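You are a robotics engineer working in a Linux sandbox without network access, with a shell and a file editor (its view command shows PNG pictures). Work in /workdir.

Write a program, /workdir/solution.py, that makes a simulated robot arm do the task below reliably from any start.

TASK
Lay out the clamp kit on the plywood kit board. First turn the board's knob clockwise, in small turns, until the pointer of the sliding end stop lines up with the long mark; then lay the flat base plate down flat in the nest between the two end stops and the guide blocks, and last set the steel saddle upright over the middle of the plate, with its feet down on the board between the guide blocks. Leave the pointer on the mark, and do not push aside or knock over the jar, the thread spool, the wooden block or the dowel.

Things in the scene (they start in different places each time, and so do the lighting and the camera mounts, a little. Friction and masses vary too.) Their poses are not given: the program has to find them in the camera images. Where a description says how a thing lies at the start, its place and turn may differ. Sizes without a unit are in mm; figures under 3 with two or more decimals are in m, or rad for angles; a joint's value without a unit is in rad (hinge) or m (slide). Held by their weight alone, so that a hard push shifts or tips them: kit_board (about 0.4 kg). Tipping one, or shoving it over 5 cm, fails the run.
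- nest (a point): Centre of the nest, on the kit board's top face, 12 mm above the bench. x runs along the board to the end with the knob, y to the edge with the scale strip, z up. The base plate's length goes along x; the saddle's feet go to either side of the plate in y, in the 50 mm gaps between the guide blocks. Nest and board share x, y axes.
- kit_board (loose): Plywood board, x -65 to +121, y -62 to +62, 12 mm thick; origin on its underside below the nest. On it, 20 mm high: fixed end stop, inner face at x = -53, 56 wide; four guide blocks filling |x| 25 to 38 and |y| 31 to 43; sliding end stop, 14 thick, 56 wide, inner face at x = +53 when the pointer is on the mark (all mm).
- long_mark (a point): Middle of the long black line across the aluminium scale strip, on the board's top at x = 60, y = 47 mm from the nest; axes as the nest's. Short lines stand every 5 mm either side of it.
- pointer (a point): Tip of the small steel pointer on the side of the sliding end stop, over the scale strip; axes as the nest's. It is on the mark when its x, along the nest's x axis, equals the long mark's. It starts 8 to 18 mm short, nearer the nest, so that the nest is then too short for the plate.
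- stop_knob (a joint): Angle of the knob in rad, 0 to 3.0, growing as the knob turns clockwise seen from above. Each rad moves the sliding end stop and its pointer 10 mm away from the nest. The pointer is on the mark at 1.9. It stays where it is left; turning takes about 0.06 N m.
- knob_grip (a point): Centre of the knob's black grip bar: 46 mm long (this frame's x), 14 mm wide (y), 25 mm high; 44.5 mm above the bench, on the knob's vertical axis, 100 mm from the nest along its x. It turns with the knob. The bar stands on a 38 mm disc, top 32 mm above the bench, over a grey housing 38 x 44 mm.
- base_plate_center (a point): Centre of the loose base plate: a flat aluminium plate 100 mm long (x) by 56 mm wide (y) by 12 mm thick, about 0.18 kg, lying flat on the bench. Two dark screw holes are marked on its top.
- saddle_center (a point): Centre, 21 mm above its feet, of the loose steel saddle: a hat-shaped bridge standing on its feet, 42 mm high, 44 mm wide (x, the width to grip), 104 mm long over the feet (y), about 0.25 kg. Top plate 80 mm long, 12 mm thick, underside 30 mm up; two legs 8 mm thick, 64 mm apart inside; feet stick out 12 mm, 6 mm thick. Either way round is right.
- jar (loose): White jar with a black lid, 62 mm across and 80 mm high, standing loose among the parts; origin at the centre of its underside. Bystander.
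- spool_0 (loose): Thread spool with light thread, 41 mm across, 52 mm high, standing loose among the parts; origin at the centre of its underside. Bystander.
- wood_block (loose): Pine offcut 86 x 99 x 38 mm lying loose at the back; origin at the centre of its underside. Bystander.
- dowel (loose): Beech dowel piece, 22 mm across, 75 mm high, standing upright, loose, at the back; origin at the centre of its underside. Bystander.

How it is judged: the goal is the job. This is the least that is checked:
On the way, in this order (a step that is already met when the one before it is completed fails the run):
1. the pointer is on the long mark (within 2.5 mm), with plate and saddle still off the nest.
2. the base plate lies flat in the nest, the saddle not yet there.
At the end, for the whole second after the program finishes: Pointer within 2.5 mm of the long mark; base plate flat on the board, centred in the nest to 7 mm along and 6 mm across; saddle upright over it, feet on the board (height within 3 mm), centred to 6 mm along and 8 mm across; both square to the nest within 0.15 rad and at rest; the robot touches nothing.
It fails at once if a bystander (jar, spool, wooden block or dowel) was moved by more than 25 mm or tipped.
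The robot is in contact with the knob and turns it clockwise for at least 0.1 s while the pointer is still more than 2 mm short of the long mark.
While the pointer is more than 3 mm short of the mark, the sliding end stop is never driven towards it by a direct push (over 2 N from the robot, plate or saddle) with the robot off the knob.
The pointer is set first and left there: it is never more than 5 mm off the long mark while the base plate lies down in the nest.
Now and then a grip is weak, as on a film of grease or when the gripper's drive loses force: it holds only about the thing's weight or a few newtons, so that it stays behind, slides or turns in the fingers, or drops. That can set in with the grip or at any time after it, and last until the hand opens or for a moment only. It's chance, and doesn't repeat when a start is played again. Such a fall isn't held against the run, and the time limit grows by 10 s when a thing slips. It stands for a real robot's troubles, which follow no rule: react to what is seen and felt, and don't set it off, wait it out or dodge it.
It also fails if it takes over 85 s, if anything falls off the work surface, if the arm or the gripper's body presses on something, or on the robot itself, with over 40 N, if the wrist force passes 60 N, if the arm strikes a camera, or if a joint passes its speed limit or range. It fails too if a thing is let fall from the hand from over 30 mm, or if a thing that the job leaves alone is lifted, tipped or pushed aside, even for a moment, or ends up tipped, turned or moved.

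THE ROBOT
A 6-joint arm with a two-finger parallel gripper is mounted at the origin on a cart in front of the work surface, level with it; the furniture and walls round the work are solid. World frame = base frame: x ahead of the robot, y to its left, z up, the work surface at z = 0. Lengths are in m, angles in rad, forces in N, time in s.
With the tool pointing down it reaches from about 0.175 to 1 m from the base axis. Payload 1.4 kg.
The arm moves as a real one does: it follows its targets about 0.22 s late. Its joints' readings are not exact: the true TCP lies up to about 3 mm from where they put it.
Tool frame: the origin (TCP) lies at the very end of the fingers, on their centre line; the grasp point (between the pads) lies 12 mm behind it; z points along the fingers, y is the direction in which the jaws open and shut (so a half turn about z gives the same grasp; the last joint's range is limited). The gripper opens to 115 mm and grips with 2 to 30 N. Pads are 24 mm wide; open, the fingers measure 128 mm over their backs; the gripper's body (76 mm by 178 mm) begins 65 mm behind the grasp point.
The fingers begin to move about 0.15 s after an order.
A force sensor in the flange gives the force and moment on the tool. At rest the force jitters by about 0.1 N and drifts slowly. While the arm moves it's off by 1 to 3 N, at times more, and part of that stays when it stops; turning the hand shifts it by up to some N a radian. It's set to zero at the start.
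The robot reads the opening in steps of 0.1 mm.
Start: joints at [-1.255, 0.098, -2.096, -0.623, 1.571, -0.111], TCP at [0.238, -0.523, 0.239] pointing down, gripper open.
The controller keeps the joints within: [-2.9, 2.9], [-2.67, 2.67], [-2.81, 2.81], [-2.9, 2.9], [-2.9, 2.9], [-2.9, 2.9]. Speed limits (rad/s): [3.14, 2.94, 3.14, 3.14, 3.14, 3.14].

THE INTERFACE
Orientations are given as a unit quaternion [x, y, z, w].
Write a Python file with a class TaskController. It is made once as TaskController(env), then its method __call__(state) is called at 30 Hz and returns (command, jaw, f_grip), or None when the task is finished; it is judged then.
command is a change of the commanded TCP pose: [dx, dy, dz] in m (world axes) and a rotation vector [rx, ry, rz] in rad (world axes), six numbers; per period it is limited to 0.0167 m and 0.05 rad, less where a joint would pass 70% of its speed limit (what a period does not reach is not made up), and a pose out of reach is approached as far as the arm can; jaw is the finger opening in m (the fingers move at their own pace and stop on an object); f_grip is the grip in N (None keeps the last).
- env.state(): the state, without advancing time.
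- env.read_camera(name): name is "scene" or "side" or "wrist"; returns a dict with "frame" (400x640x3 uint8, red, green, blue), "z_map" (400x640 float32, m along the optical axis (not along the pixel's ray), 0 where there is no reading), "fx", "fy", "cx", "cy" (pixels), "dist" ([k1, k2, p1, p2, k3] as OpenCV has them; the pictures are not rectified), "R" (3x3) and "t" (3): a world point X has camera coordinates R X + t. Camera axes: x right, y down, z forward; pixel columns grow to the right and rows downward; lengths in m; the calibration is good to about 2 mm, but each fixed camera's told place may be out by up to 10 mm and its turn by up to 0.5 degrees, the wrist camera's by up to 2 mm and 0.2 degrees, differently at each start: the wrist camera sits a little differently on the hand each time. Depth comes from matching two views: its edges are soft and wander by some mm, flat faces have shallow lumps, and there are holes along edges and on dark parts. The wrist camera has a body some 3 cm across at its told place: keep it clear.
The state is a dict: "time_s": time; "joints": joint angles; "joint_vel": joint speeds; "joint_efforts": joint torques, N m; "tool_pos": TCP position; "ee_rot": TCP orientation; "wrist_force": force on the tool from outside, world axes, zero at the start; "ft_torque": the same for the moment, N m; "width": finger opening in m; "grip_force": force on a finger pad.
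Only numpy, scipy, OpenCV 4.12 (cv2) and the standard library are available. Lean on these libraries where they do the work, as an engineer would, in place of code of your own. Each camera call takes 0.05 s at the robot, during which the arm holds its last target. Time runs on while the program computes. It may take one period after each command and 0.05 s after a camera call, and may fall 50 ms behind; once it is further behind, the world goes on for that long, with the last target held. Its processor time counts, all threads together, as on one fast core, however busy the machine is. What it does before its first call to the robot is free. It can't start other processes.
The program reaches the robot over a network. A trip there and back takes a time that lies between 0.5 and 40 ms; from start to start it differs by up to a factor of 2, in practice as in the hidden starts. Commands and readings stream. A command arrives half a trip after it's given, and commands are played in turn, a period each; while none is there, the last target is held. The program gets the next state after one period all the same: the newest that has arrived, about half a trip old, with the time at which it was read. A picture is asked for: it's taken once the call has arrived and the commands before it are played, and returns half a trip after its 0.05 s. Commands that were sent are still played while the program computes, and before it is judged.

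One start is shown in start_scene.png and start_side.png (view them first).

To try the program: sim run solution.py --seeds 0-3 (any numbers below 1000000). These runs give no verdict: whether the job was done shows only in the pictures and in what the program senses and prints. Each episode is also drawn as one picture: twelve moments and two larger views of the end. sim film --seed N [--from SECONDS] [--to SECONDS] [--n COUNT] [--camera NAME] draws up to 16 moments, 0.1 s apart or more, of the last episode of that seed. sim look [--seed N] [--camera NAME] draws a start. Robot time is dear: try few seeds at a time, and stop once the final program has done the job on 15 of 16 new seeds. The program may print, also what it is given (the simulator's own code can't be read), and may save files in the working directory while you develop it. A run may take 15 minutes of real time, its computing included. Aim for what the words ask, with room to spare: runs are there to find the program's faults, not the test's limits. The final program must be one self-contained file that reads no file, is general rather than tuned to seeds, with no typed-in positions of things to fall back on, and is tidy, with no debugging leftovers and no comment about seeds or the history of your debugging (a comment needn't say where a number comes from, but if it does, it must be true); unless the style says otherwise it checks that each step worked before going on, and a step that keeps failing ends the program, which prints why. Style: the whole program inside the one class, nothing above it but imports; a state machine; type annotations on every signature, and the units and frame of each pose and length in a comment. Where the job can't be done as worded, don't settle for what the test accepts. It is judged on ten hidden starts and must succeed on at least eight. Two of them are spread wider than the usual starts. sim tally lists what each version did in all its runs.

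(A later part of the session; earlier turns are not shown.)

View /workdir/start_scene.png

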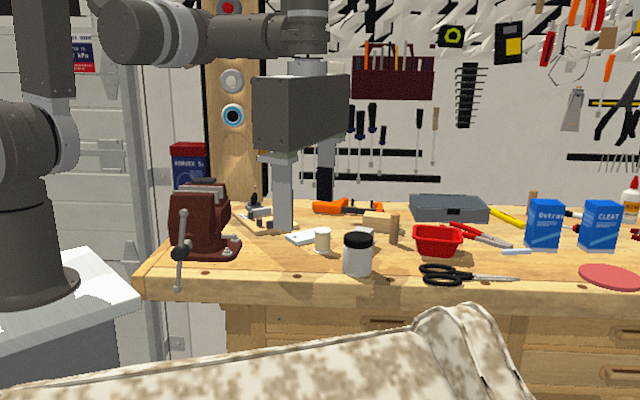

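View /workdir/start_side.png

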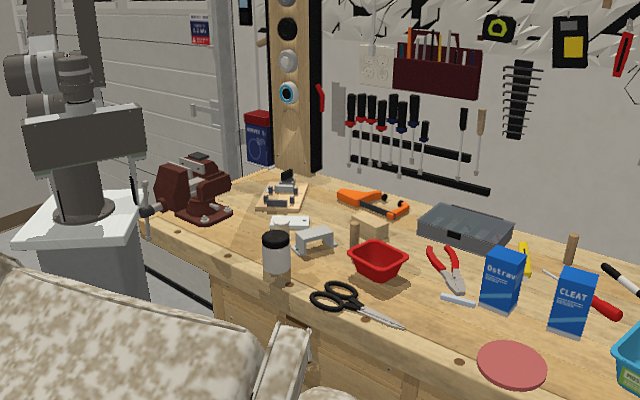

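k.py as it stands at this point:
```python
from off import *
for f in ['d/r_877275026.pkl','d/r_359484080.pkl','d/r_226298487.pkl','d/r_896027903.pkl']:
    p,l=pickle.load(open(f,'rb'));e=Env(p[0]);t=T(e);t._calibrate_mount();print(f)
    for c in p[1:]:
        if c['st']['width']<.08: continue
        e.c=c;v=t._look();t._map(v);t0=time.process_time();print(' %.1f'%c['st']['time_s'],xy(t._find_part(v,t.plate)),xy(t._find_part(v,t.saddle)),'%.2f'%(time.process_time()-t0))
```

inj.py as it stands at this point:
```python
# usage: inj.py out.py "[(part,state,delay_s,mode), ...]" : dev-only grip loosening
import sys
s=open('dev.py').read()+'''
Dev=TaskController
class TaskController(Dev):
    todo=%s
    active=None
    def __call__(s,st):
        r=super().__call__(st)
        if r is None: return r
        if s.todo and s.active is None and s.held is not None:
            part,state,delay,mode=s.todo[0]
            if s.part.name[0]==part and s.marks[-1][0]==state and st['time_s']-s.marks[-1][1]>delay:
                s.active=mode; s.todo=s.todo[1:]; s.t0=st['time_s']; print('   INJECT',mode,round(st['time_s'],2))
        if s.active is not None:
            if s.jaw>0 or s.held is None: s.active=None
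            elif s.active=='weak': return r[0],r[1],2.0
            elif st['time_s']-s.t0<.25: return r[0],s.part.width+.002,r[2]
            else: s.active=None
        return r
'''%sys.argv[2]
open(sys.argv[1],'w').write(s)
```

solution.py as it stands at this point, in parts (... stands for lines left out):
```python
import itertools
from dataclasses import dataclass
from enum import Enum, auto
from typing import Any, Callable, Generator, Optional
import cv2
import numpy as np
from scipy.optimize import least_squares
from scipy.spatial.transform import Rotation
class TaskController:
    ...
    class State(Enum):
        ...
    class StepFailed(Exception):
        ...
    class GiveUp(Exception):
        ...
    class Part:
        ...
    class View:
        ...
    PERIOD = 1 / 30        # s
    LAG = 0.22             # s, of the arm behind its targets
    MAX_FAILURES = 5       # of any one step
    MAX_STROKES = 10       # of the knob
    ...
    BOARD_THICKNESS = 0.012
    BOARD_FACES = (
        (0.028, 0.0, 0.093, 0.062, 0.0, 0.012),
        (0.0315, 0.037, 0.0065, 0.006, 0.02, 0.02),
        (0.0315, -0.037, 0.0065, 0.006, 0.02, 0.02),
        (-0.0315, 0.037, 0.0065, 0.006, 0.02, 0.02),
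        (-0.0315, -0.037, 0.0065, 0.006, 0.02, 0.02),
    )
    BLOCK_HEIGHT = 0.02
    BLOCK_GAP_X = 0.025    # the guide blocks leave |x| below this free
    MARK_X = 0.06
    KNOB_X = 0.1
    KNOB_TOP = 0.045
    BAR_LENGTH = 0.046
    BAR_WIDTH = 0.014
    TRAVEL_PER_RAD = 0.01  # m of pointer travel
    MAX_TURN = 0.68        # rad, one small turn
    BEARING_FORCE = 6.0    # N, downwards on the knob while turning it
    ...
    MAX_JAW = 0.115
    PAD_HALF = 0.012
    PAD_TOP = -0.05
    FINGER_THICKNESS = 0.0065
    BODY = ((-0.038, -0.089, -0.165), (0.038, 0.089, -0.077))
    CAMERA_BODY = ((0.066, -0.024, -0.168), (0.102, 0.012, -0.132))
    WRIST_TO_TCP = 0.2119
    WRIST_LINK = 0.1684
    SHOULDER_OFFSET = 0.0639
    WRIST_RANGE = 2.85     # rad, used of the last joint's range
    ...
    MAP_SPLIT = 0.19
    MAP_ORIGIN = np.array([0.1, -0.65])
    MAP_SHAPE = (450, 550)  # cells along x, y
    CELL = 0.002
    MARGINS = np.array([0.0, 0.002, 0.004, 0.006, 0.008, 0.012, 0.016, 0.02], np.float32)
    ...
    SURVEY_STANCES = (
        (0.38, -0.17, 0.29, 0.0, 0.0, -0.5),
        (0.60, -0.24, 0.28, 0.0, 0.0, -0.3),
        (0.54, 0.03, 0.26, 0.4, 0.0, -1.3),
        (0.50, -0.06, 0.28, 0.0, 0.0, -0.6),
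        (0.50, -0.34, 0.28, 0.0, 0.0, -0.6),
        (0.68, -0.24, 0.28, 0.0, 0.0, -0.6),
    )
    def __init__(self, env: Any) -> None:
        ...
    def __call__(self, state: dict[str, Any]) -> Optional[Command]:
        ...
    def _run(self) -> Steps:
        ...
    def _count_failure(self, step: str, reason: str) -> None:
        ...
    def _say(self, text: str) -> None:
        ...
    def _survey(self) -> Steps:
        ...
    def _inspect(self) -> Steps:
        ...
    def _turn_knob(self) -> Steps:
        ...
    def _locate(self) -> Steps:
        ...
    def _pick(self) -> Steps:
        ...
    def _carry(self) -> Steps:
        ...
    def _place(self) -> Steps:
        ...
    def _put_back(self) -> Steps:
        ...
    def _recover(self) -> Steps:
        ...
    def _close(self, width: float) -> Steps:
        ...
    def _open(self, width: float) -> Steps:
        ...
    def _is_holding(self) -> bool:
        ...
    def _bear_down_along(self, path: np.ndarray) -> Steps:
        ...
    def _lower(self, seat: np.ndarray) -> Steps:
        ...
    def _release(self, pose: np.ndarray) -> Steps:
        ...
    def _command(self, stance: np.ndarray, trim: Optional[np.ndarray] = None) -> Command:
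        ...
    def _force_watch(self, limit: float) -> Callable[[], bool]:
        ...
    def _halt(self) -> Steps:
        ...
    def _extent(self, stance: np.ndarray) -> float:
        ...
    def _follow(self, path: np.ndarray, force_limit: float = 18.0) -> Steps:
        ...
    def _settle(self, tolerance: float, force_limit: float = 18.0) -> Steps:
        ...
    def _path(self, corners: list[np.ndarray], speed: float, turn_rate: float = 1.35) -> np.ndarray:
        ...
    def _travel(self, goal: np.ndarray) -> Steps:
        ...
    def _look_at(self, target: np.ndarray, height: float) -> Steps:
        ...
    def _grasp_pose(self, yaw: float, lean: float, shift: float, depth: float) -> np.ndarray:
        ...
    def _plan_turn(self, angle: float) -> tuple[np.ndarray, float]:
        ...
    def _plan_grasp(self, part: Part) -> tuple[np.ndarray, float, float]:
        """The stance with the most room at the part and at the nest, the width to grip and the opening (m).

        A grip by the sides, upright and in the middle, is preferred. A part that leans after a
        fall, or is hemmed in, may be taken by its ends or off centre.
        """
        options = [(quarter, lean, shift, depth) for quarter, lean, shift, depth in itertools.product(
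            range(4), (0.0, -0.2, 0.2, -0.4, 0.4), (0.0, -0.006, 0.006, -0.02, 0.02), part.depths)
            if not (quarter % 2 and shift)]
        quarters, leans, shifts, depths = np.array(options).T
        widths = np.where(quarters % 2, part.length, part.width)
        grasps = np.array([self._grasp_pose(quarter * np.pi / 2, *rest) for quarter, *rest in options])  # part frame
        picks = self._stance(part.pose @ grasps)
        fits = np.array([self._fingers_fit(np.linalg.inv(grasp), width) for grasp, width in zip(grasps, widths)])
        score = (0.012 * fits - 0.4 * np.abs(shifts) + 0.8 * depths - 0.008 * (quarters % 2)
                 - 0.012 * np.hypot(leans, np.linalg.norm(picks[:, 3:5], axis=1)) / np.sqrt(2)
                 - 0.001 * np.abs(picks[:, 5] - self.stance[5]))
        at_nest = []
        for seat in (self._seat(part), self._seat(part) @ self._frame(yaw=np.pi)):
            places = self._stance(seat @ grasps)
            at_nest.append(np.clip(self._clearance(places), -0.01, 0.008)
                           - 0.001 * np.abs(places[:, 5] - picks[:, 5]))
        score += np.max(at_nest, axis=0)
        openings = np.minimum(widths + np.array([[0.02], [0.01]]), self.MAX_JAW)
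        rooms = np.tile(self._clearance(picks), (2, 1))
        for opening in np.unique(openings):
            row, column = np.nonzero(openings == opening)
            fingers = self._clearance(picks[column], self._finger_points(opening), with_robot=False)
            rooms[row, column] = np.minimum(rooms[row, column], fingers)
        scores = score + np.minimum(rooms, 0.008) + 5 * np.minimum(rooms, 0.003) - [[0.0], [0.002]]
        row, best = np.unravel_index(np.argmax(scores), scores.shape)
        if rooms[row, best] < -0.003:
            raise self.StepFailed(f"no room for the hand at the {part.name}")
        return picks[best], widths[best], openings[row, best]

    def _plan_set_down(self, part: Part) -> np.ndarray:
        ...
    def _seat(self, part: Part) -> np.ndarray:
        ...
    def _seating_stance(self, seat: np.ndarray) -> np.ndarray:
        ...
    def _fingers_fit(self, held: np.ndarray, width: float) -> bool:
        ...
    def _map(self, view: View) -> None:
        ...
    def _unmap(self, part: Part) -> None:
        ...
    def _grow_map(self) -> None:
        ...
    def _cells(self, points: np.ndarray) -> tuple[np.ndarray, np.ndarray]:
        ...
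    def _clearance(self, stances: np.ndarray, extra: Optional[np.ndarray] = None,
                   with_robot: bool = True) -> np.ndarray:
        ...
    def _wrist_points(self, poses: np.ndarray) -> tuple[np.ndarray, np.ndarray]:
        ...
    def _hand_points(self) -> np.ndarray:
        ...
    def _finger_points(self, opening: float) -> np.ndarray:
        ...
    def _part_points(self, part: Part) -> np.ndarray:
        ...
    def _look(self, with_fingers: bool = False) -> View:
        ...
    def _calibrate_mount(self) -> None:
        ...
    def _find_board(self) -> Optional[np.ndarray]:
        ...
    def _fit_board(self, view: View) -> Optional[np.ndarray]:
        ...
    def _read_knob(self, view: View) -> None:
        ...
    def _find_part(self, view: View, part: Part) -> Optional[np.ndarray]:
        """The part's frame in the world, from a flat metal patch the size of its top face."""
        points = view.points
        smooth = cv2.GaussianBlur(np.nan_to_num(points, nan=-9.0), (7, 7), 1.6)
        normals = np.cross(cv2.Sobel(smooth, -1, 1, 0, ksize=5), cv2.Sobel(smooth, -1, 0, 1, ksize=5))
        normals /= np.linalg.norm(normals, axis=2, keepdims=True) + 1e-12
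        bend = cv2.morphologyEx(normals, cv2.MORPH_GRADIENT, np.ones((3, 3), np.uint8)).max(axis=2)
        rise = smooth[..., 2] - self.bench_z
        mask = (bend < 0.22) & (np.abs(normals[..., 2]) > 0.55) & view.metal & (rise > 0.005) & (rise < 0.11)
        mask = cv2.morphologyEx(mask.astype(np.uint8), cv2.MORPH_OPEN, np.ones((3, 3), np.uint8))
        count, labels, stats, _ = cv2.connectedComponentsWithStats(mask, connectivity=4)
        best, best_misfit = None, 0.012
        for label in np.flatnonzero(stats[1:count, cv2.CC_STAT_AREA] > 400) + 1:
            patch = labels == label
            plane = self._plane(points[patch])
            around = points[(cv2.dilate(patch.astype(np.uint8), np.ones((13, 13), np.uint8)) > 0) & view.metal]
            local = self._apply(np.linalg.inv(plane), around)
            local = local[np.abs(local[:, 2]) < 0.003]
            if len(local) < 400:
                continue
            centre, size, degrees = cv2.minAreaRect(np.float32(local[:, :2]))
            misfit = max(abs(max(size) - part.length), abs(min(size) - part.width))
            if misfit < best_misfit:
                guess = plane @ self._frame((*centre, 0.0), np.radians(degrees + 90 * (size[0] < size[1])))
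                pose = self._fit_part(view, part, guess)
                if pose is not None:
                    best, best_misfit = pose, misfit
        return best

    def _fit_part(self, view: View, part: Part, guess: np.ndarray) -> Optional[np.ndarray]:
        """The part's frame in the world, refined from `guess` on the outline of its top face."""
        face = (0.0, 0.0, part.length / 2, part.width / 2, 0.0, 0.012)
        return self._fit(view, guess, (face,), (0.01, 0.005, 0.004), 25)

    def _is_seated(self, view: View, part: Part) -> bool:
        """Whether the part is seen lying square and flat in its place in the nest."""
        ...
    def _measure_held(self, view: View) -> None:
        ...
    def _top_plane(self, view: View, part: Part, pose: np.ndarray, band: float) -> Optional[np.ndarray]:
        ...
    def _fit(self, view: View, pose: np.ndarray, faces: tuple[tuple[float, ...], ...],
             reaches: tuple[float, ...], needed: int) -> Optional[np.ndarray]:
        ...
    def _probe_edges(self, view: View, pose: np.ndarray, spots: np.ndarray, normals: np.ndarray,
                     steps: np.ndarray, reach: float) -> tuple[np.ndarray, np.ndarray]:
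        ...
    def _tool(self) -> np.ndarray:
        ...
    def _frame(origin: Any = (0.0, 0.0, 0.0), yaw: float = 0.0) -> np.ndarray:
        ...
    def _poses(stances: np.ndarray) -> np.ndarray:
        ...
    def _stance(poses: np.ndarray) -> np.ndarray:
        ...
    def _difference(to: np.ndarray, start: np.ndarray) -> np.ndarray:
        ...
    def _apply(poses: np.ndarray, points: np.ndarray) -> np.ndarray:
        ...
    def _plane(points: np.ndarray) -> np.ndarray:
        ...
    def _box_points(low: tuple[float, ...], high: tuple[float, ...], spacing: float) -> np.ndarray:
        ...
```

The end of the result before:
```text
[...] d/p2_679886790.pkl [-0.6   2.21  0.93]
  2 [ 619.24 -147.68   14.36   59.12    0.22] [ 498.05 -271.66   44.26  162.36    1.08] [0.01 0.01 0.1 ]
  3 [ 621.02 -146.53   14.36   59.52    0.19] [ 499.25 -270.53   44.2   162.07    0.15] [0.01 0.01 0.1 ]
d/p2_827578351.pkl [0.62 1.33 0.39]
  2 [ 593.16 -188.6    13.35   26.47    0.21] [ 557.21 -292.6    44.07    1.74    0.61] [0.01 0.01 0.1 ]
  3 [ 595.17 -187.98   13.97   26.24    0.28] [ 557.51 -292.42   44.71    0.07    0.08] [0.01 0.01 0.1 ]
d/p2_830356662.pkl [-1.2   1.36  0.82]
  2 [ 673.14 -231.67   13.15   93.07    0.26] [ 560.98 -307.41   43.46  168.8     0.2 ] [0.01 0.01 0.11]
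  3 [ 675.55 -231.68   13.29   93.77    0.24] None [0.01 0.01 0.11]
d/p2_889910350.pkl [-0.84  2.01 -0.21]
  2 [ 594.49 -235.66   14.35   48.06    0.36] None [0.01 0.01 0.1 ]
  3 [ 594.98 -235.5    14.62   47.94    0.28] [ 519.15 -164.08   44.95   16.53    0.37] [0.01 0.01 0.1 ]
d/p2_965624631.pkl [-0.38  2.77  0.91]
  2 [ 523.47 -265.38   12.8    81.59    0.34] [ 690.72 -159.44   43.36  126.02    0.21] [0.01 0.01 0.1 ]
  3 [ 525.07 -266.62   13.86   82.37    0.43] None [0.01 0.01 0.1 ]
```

```bash
cd /workdir; python3 - <<'E'
s=open('solution.py').read()
def rep(a,b,n=1):
    global s
    assert s.count(a)==n,(a,s.count(a)); s=s.replace(a,b)
rep("(np.abs(normals[..., 2]) > 0.55)","(np.abs(normals[..., 2]) > 0.3)")
rep('''            if misfit < best_misfit:
''','''            if misfit < best_misfit and plane[2, 3] - self.bench_z > 0.55 * part.height:
''')
rep('''                pose = self._fit_part(view, part, guess)
                if''','''                pose = self._fit_part(view, part, guess, 55)
                if''')
rep('''guess: np.ndarray) -> Optional[np.ndarray]:
        """The part's frame in the world, refined from `guess` on the outline of its top face."""''','''guess: np.ndarray, needed: int = 25) -> Optional[np.ndarray]:
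        """The part's frame in the world, refined from `guess` on `needed` or more points of its outline."""''')
rep("(0.01, 0.005, 0.004), 25)","(0.01, 0.005, 0.004), needed)")
rep("range(4), (0.0, -0.2, 0.2, -0.4, 0.4), (0.0,","range(4), np.arange(-3, 4) * 0.175, (0.0,")
open('solution.py','w').write(s)
E
OPENBLAS_NUM_THREADS=1 python3 k.py | grep -v "None None"; python3 mk.py
python3 inj.py i2.py "[('s','carr',1.0,'drop')]"; sim run i2.py --seeds 16,18 | cut -c1-260
```

```text
d/r_877275026.pkl
 3.1 [ 673.26 -231.74   13.11   93.27    0.27] [ 561.52 -307.17   43.74  168.74    0.33] 0.10
 18.1 [ 674.2  -232.09   13.83   93.21    0.06] None 0.10
 19.5 [ 673.56 -232.61   14.35   93.75    0.12] None 0.10
 29.1 [ 529.8  -137.6    26.     86.62    0.1 ] None 0.10
 30.4 [ 528.7  -133.93   25.91   86.43    0.21] [ 560.18 -307.91   44.21  169.73    0.06] 0.10
 38.5 None [ 531.23 -117.65   56.35  176.54   54.74] 0.11
d/r_359484080.pkl
 1.7 None [ 516.74 -165.34   44.62   17.18    0.38] 0.09
 3.1 [ 594.47 -236.21   14.72   47.94    0.09] [ 518.49 -165.94   44.46   16.95    0.7 ] 0.10
 19.7 [ 593.97 -236.98   14.98   47.81    0.18] [ 518.08 -166.84   44.61   16.79    0.07] 0.11
 30.1 [528.3   37.51  26.76  76.27   0.13] None 0.10
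 31.5 [527.69  38.56  26.32  76.57   0.15] [ 517.73 -166.03   44.72   16.62    0.19] 0.11
 40.0 None [533.31  54.83  56.44 167.85  56.63] 0.12
d/r_226298487.pkl
 1.8 [ 575.39 -198.95   14.32   25.29    0.43] None 0.09
 3.2 [ 576.23 -199.84   14.71   25.58    0.11] [ 529.09 -316.5    44.62  177.85    0.74] 0.10
 27.9 [ 575.36 -201.08   14.85   25.41    0.29] None 0.09
 38.0 [593.37  14.86  26.85  79.2    0.17] None 0.09
 39.7 None [ 527.09 -317.27   44.82  176.99    0.27] 0.09
 51.3 None [594.1   15.94  56.42 168.33   0.17] 0.11
d/r_896027903.pkl
 1.8 [ 483.62 -228.9    13.47   27.59    0.51] None 0.09
 3.3 [ 484.36 -230.34   13.6    27.32    0.15] [ 634.76 -327.04   44.65   30.69    0.35] 0.10
 26.2 [ 484.12 -229.12   14.26   27.44    0.15] [ 633.93 -326.15   43.77   31.55    0.2 ] 0.11
 36.6 [531.85 -22.37  26.31  75.48   0.13] None 0.09
 38.3 None [ 634.28 -327.33   44.61   31.3     0.2 ] 0.10
 50.5 None [533.21 -22.36  56.29 165.09   0.27] 0.10
seed 16: ran (51.22 s, 1.76 s of it while the program computed)
  peaks (forces smoothed over 0.04 s; joint_speed as a share of its limit): {'wrist_N': 11.75, 'joint_speed': 0.49}
  printed:
    [  6.5 s] pointer 11.3 mm short of the mark
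       turn 0.56 w46 [532.9 -36.4  41.8] [ -0.    0.  -43.3] ->-76 clr 20 board 88.3 [ 529.9 -136.3   13.8]
    [ 12.7 s] pointer 6.4 mm short of the mark
       turn 0.64 w46 [533.5 -37.1  41.9] [ -0.    0.  -73.8] ->-110 clr 16 board 87.6 [ 529.3 -137.    13.9]
    [ 18.2 s] pointer 0.2 mm short of the mark
       grasp [ 673.5 -232.6    4.3] [ -0.1  -0.  -86.2] open 76 clr [20.] board 87.0 [ 528.8 -137.3   13.9]
       held [  0.1  -0.4 -10.5] chg [ 0.2 -0.4 -0.5] [ -0.   -0.  179.9] F 30.0 w 55.7
       held [  0.2  -0.3 -10.5] chg [0.2 0.1 0.1] [-0. -0.  0.] F 30.0 w 55.7
       gap 0.2 [ 528.7 -137.2   14. ]
    [ 29.1 s] base plate lies [ 0.  -0.7  0.2] mm and -0.003 rad off its place
    [ 29.1 s] pointer -0.2 mm short of the mark
       grasp [ 560.3 -307.9   27.2] [  0.1   0.  -10.6] open 64 clr [20.] board 86.9 [ 529.2 -137.5   13.9]
       held [  1.5   0.7 -17.5] chg [ 1.3  0.7 -0.3] [ -0.1   0.2 179.8] F 30.0 w 43.8
       INJECT drop 36.21
    [ 36.7 s] CARRY (saddle next): the saddle is not seen in the fingers
    [ 36.8 s] RECOVER (saddle next): the saddle slipped out of the fingers
    [ 38.6 s] laying the saddle: it is not in its place
    [ 40.9 s] finding the saddle: it is not where it was
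    [ 49.7 s] giving up: not found lying the right way up on the bench: saddle
    surv:0.0 insp:5.0 turn:6.5 insp:11.8 turn:12.7 insp:17.2 loca:18.2 pick:19.5 carr:23.4 plac:25.0 insp:28.1 loca:29.1 pick:30.5 carr:35.2 reco:36.7 reco:36.8 insp:37.7 loca:38.6 surv:40.9
    d/r_538425798.pkl mount [-1.3  1.4  0.7] bench 1.6
seed 18: ran (58.73 s, 1.74 s of it while the program computed)
  peaks (forces smoothed over 0.04 s; joint_speed as a share of its limit): {'wrist_N': 12.46, 'joint_speed': 0.49}
  printed:
    [  6.5 s] pointer 8.3 mm short of the mark
       turn 0.42 w46 [546.7 134.5  47.3] [ 21.4   6.3 -73.5] ->-97 clr 16 board 78.9 [527.5  36.3  14.7]
    [ 12.5 s] pointer 4.7 mm short of the mark
       turn 0.47 w46 [548.8 134.5  44.3] [  7.4  -1.  -97.8] ->-125 clr 20 board 77.5 [527.2  36.9  14.7]
    [ 18.0 s] pointer 0.2 mm short of the mark
       grasp [ 593.9 -237.     4.9] [  -0.3   -0.  -132.2] open 76 clr [20.] board 76.0 [526.9  36.9  14.7]
    [ 23.6 s] PICK (base plate next): the base plate slipped out of the fingers
       grasp [ 592.6 -237.2    5. ] [  -0.2    0.1 -132.1] open 76 clr [20.] board 76.0 [526.9  36.9  14.7]
       held [ 0.  -0.6 -9.9] chg [ 0.1 -0.6  0.2] [   0.3    0.3 -179.7] F 30.0 w 55.7
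       held [ 0.1 -0.1 -9.6] chg [0.1 0.5 0.3] [-0.1  0.  -0.2] F 30.0 w 55.7
       gap -0.4 [527.   37.1  14.4]
    [ 35.9 s] base plate lies [ 0.8 -0.7  0. ] mm and -0.012 rad off its place
    [ 35.9 s] pointer 0.0 mm short of the mark
       grasp [ 517.8 -166.1   27.7] [-0.2 -0.  16.7] open 64 clr [20.] board 76.0 [527.1  36.8  14.7]
       held [  1.5   0.4 -16.9] chg [1.5 0.4 0.2] [-0.1 -0.1 -0.4] F 30.0 w 43.8
       INJECT drop 43.52
    [ 44.1 s] CARRY (saddle next): the saddle slipped out of the fingers
    [ 45.9 s] laying the saddle: it is not in its place
    [ 48.2 s] finding the saddle: it is not where it was
    [ 57.3 s] giving up: not found lying the right way up on the bench: saddle
    surv:0.0 insp:4.8 turn:6.5 insp:11.3 turn:12.5 insp:17.0 loca:18.0 pick:19.6 reco:23.6 loca:24.7 pick:25.7 carr:29.4 plac:31.8 insp:34.9 loca:35.9 pick:37.4 carr:42.5 reco:44.1 insp:44.9 loca:45.9 surv:48.2
    d/r_475981186.pkl mount [-0.8  2.  -0.1] bench 3.4
seed 16 drawn, picture: /workdir/pics/film_29_16.png
seed 18 drawn, picture: /workdir/pics/film_29_18.png
2 run
```

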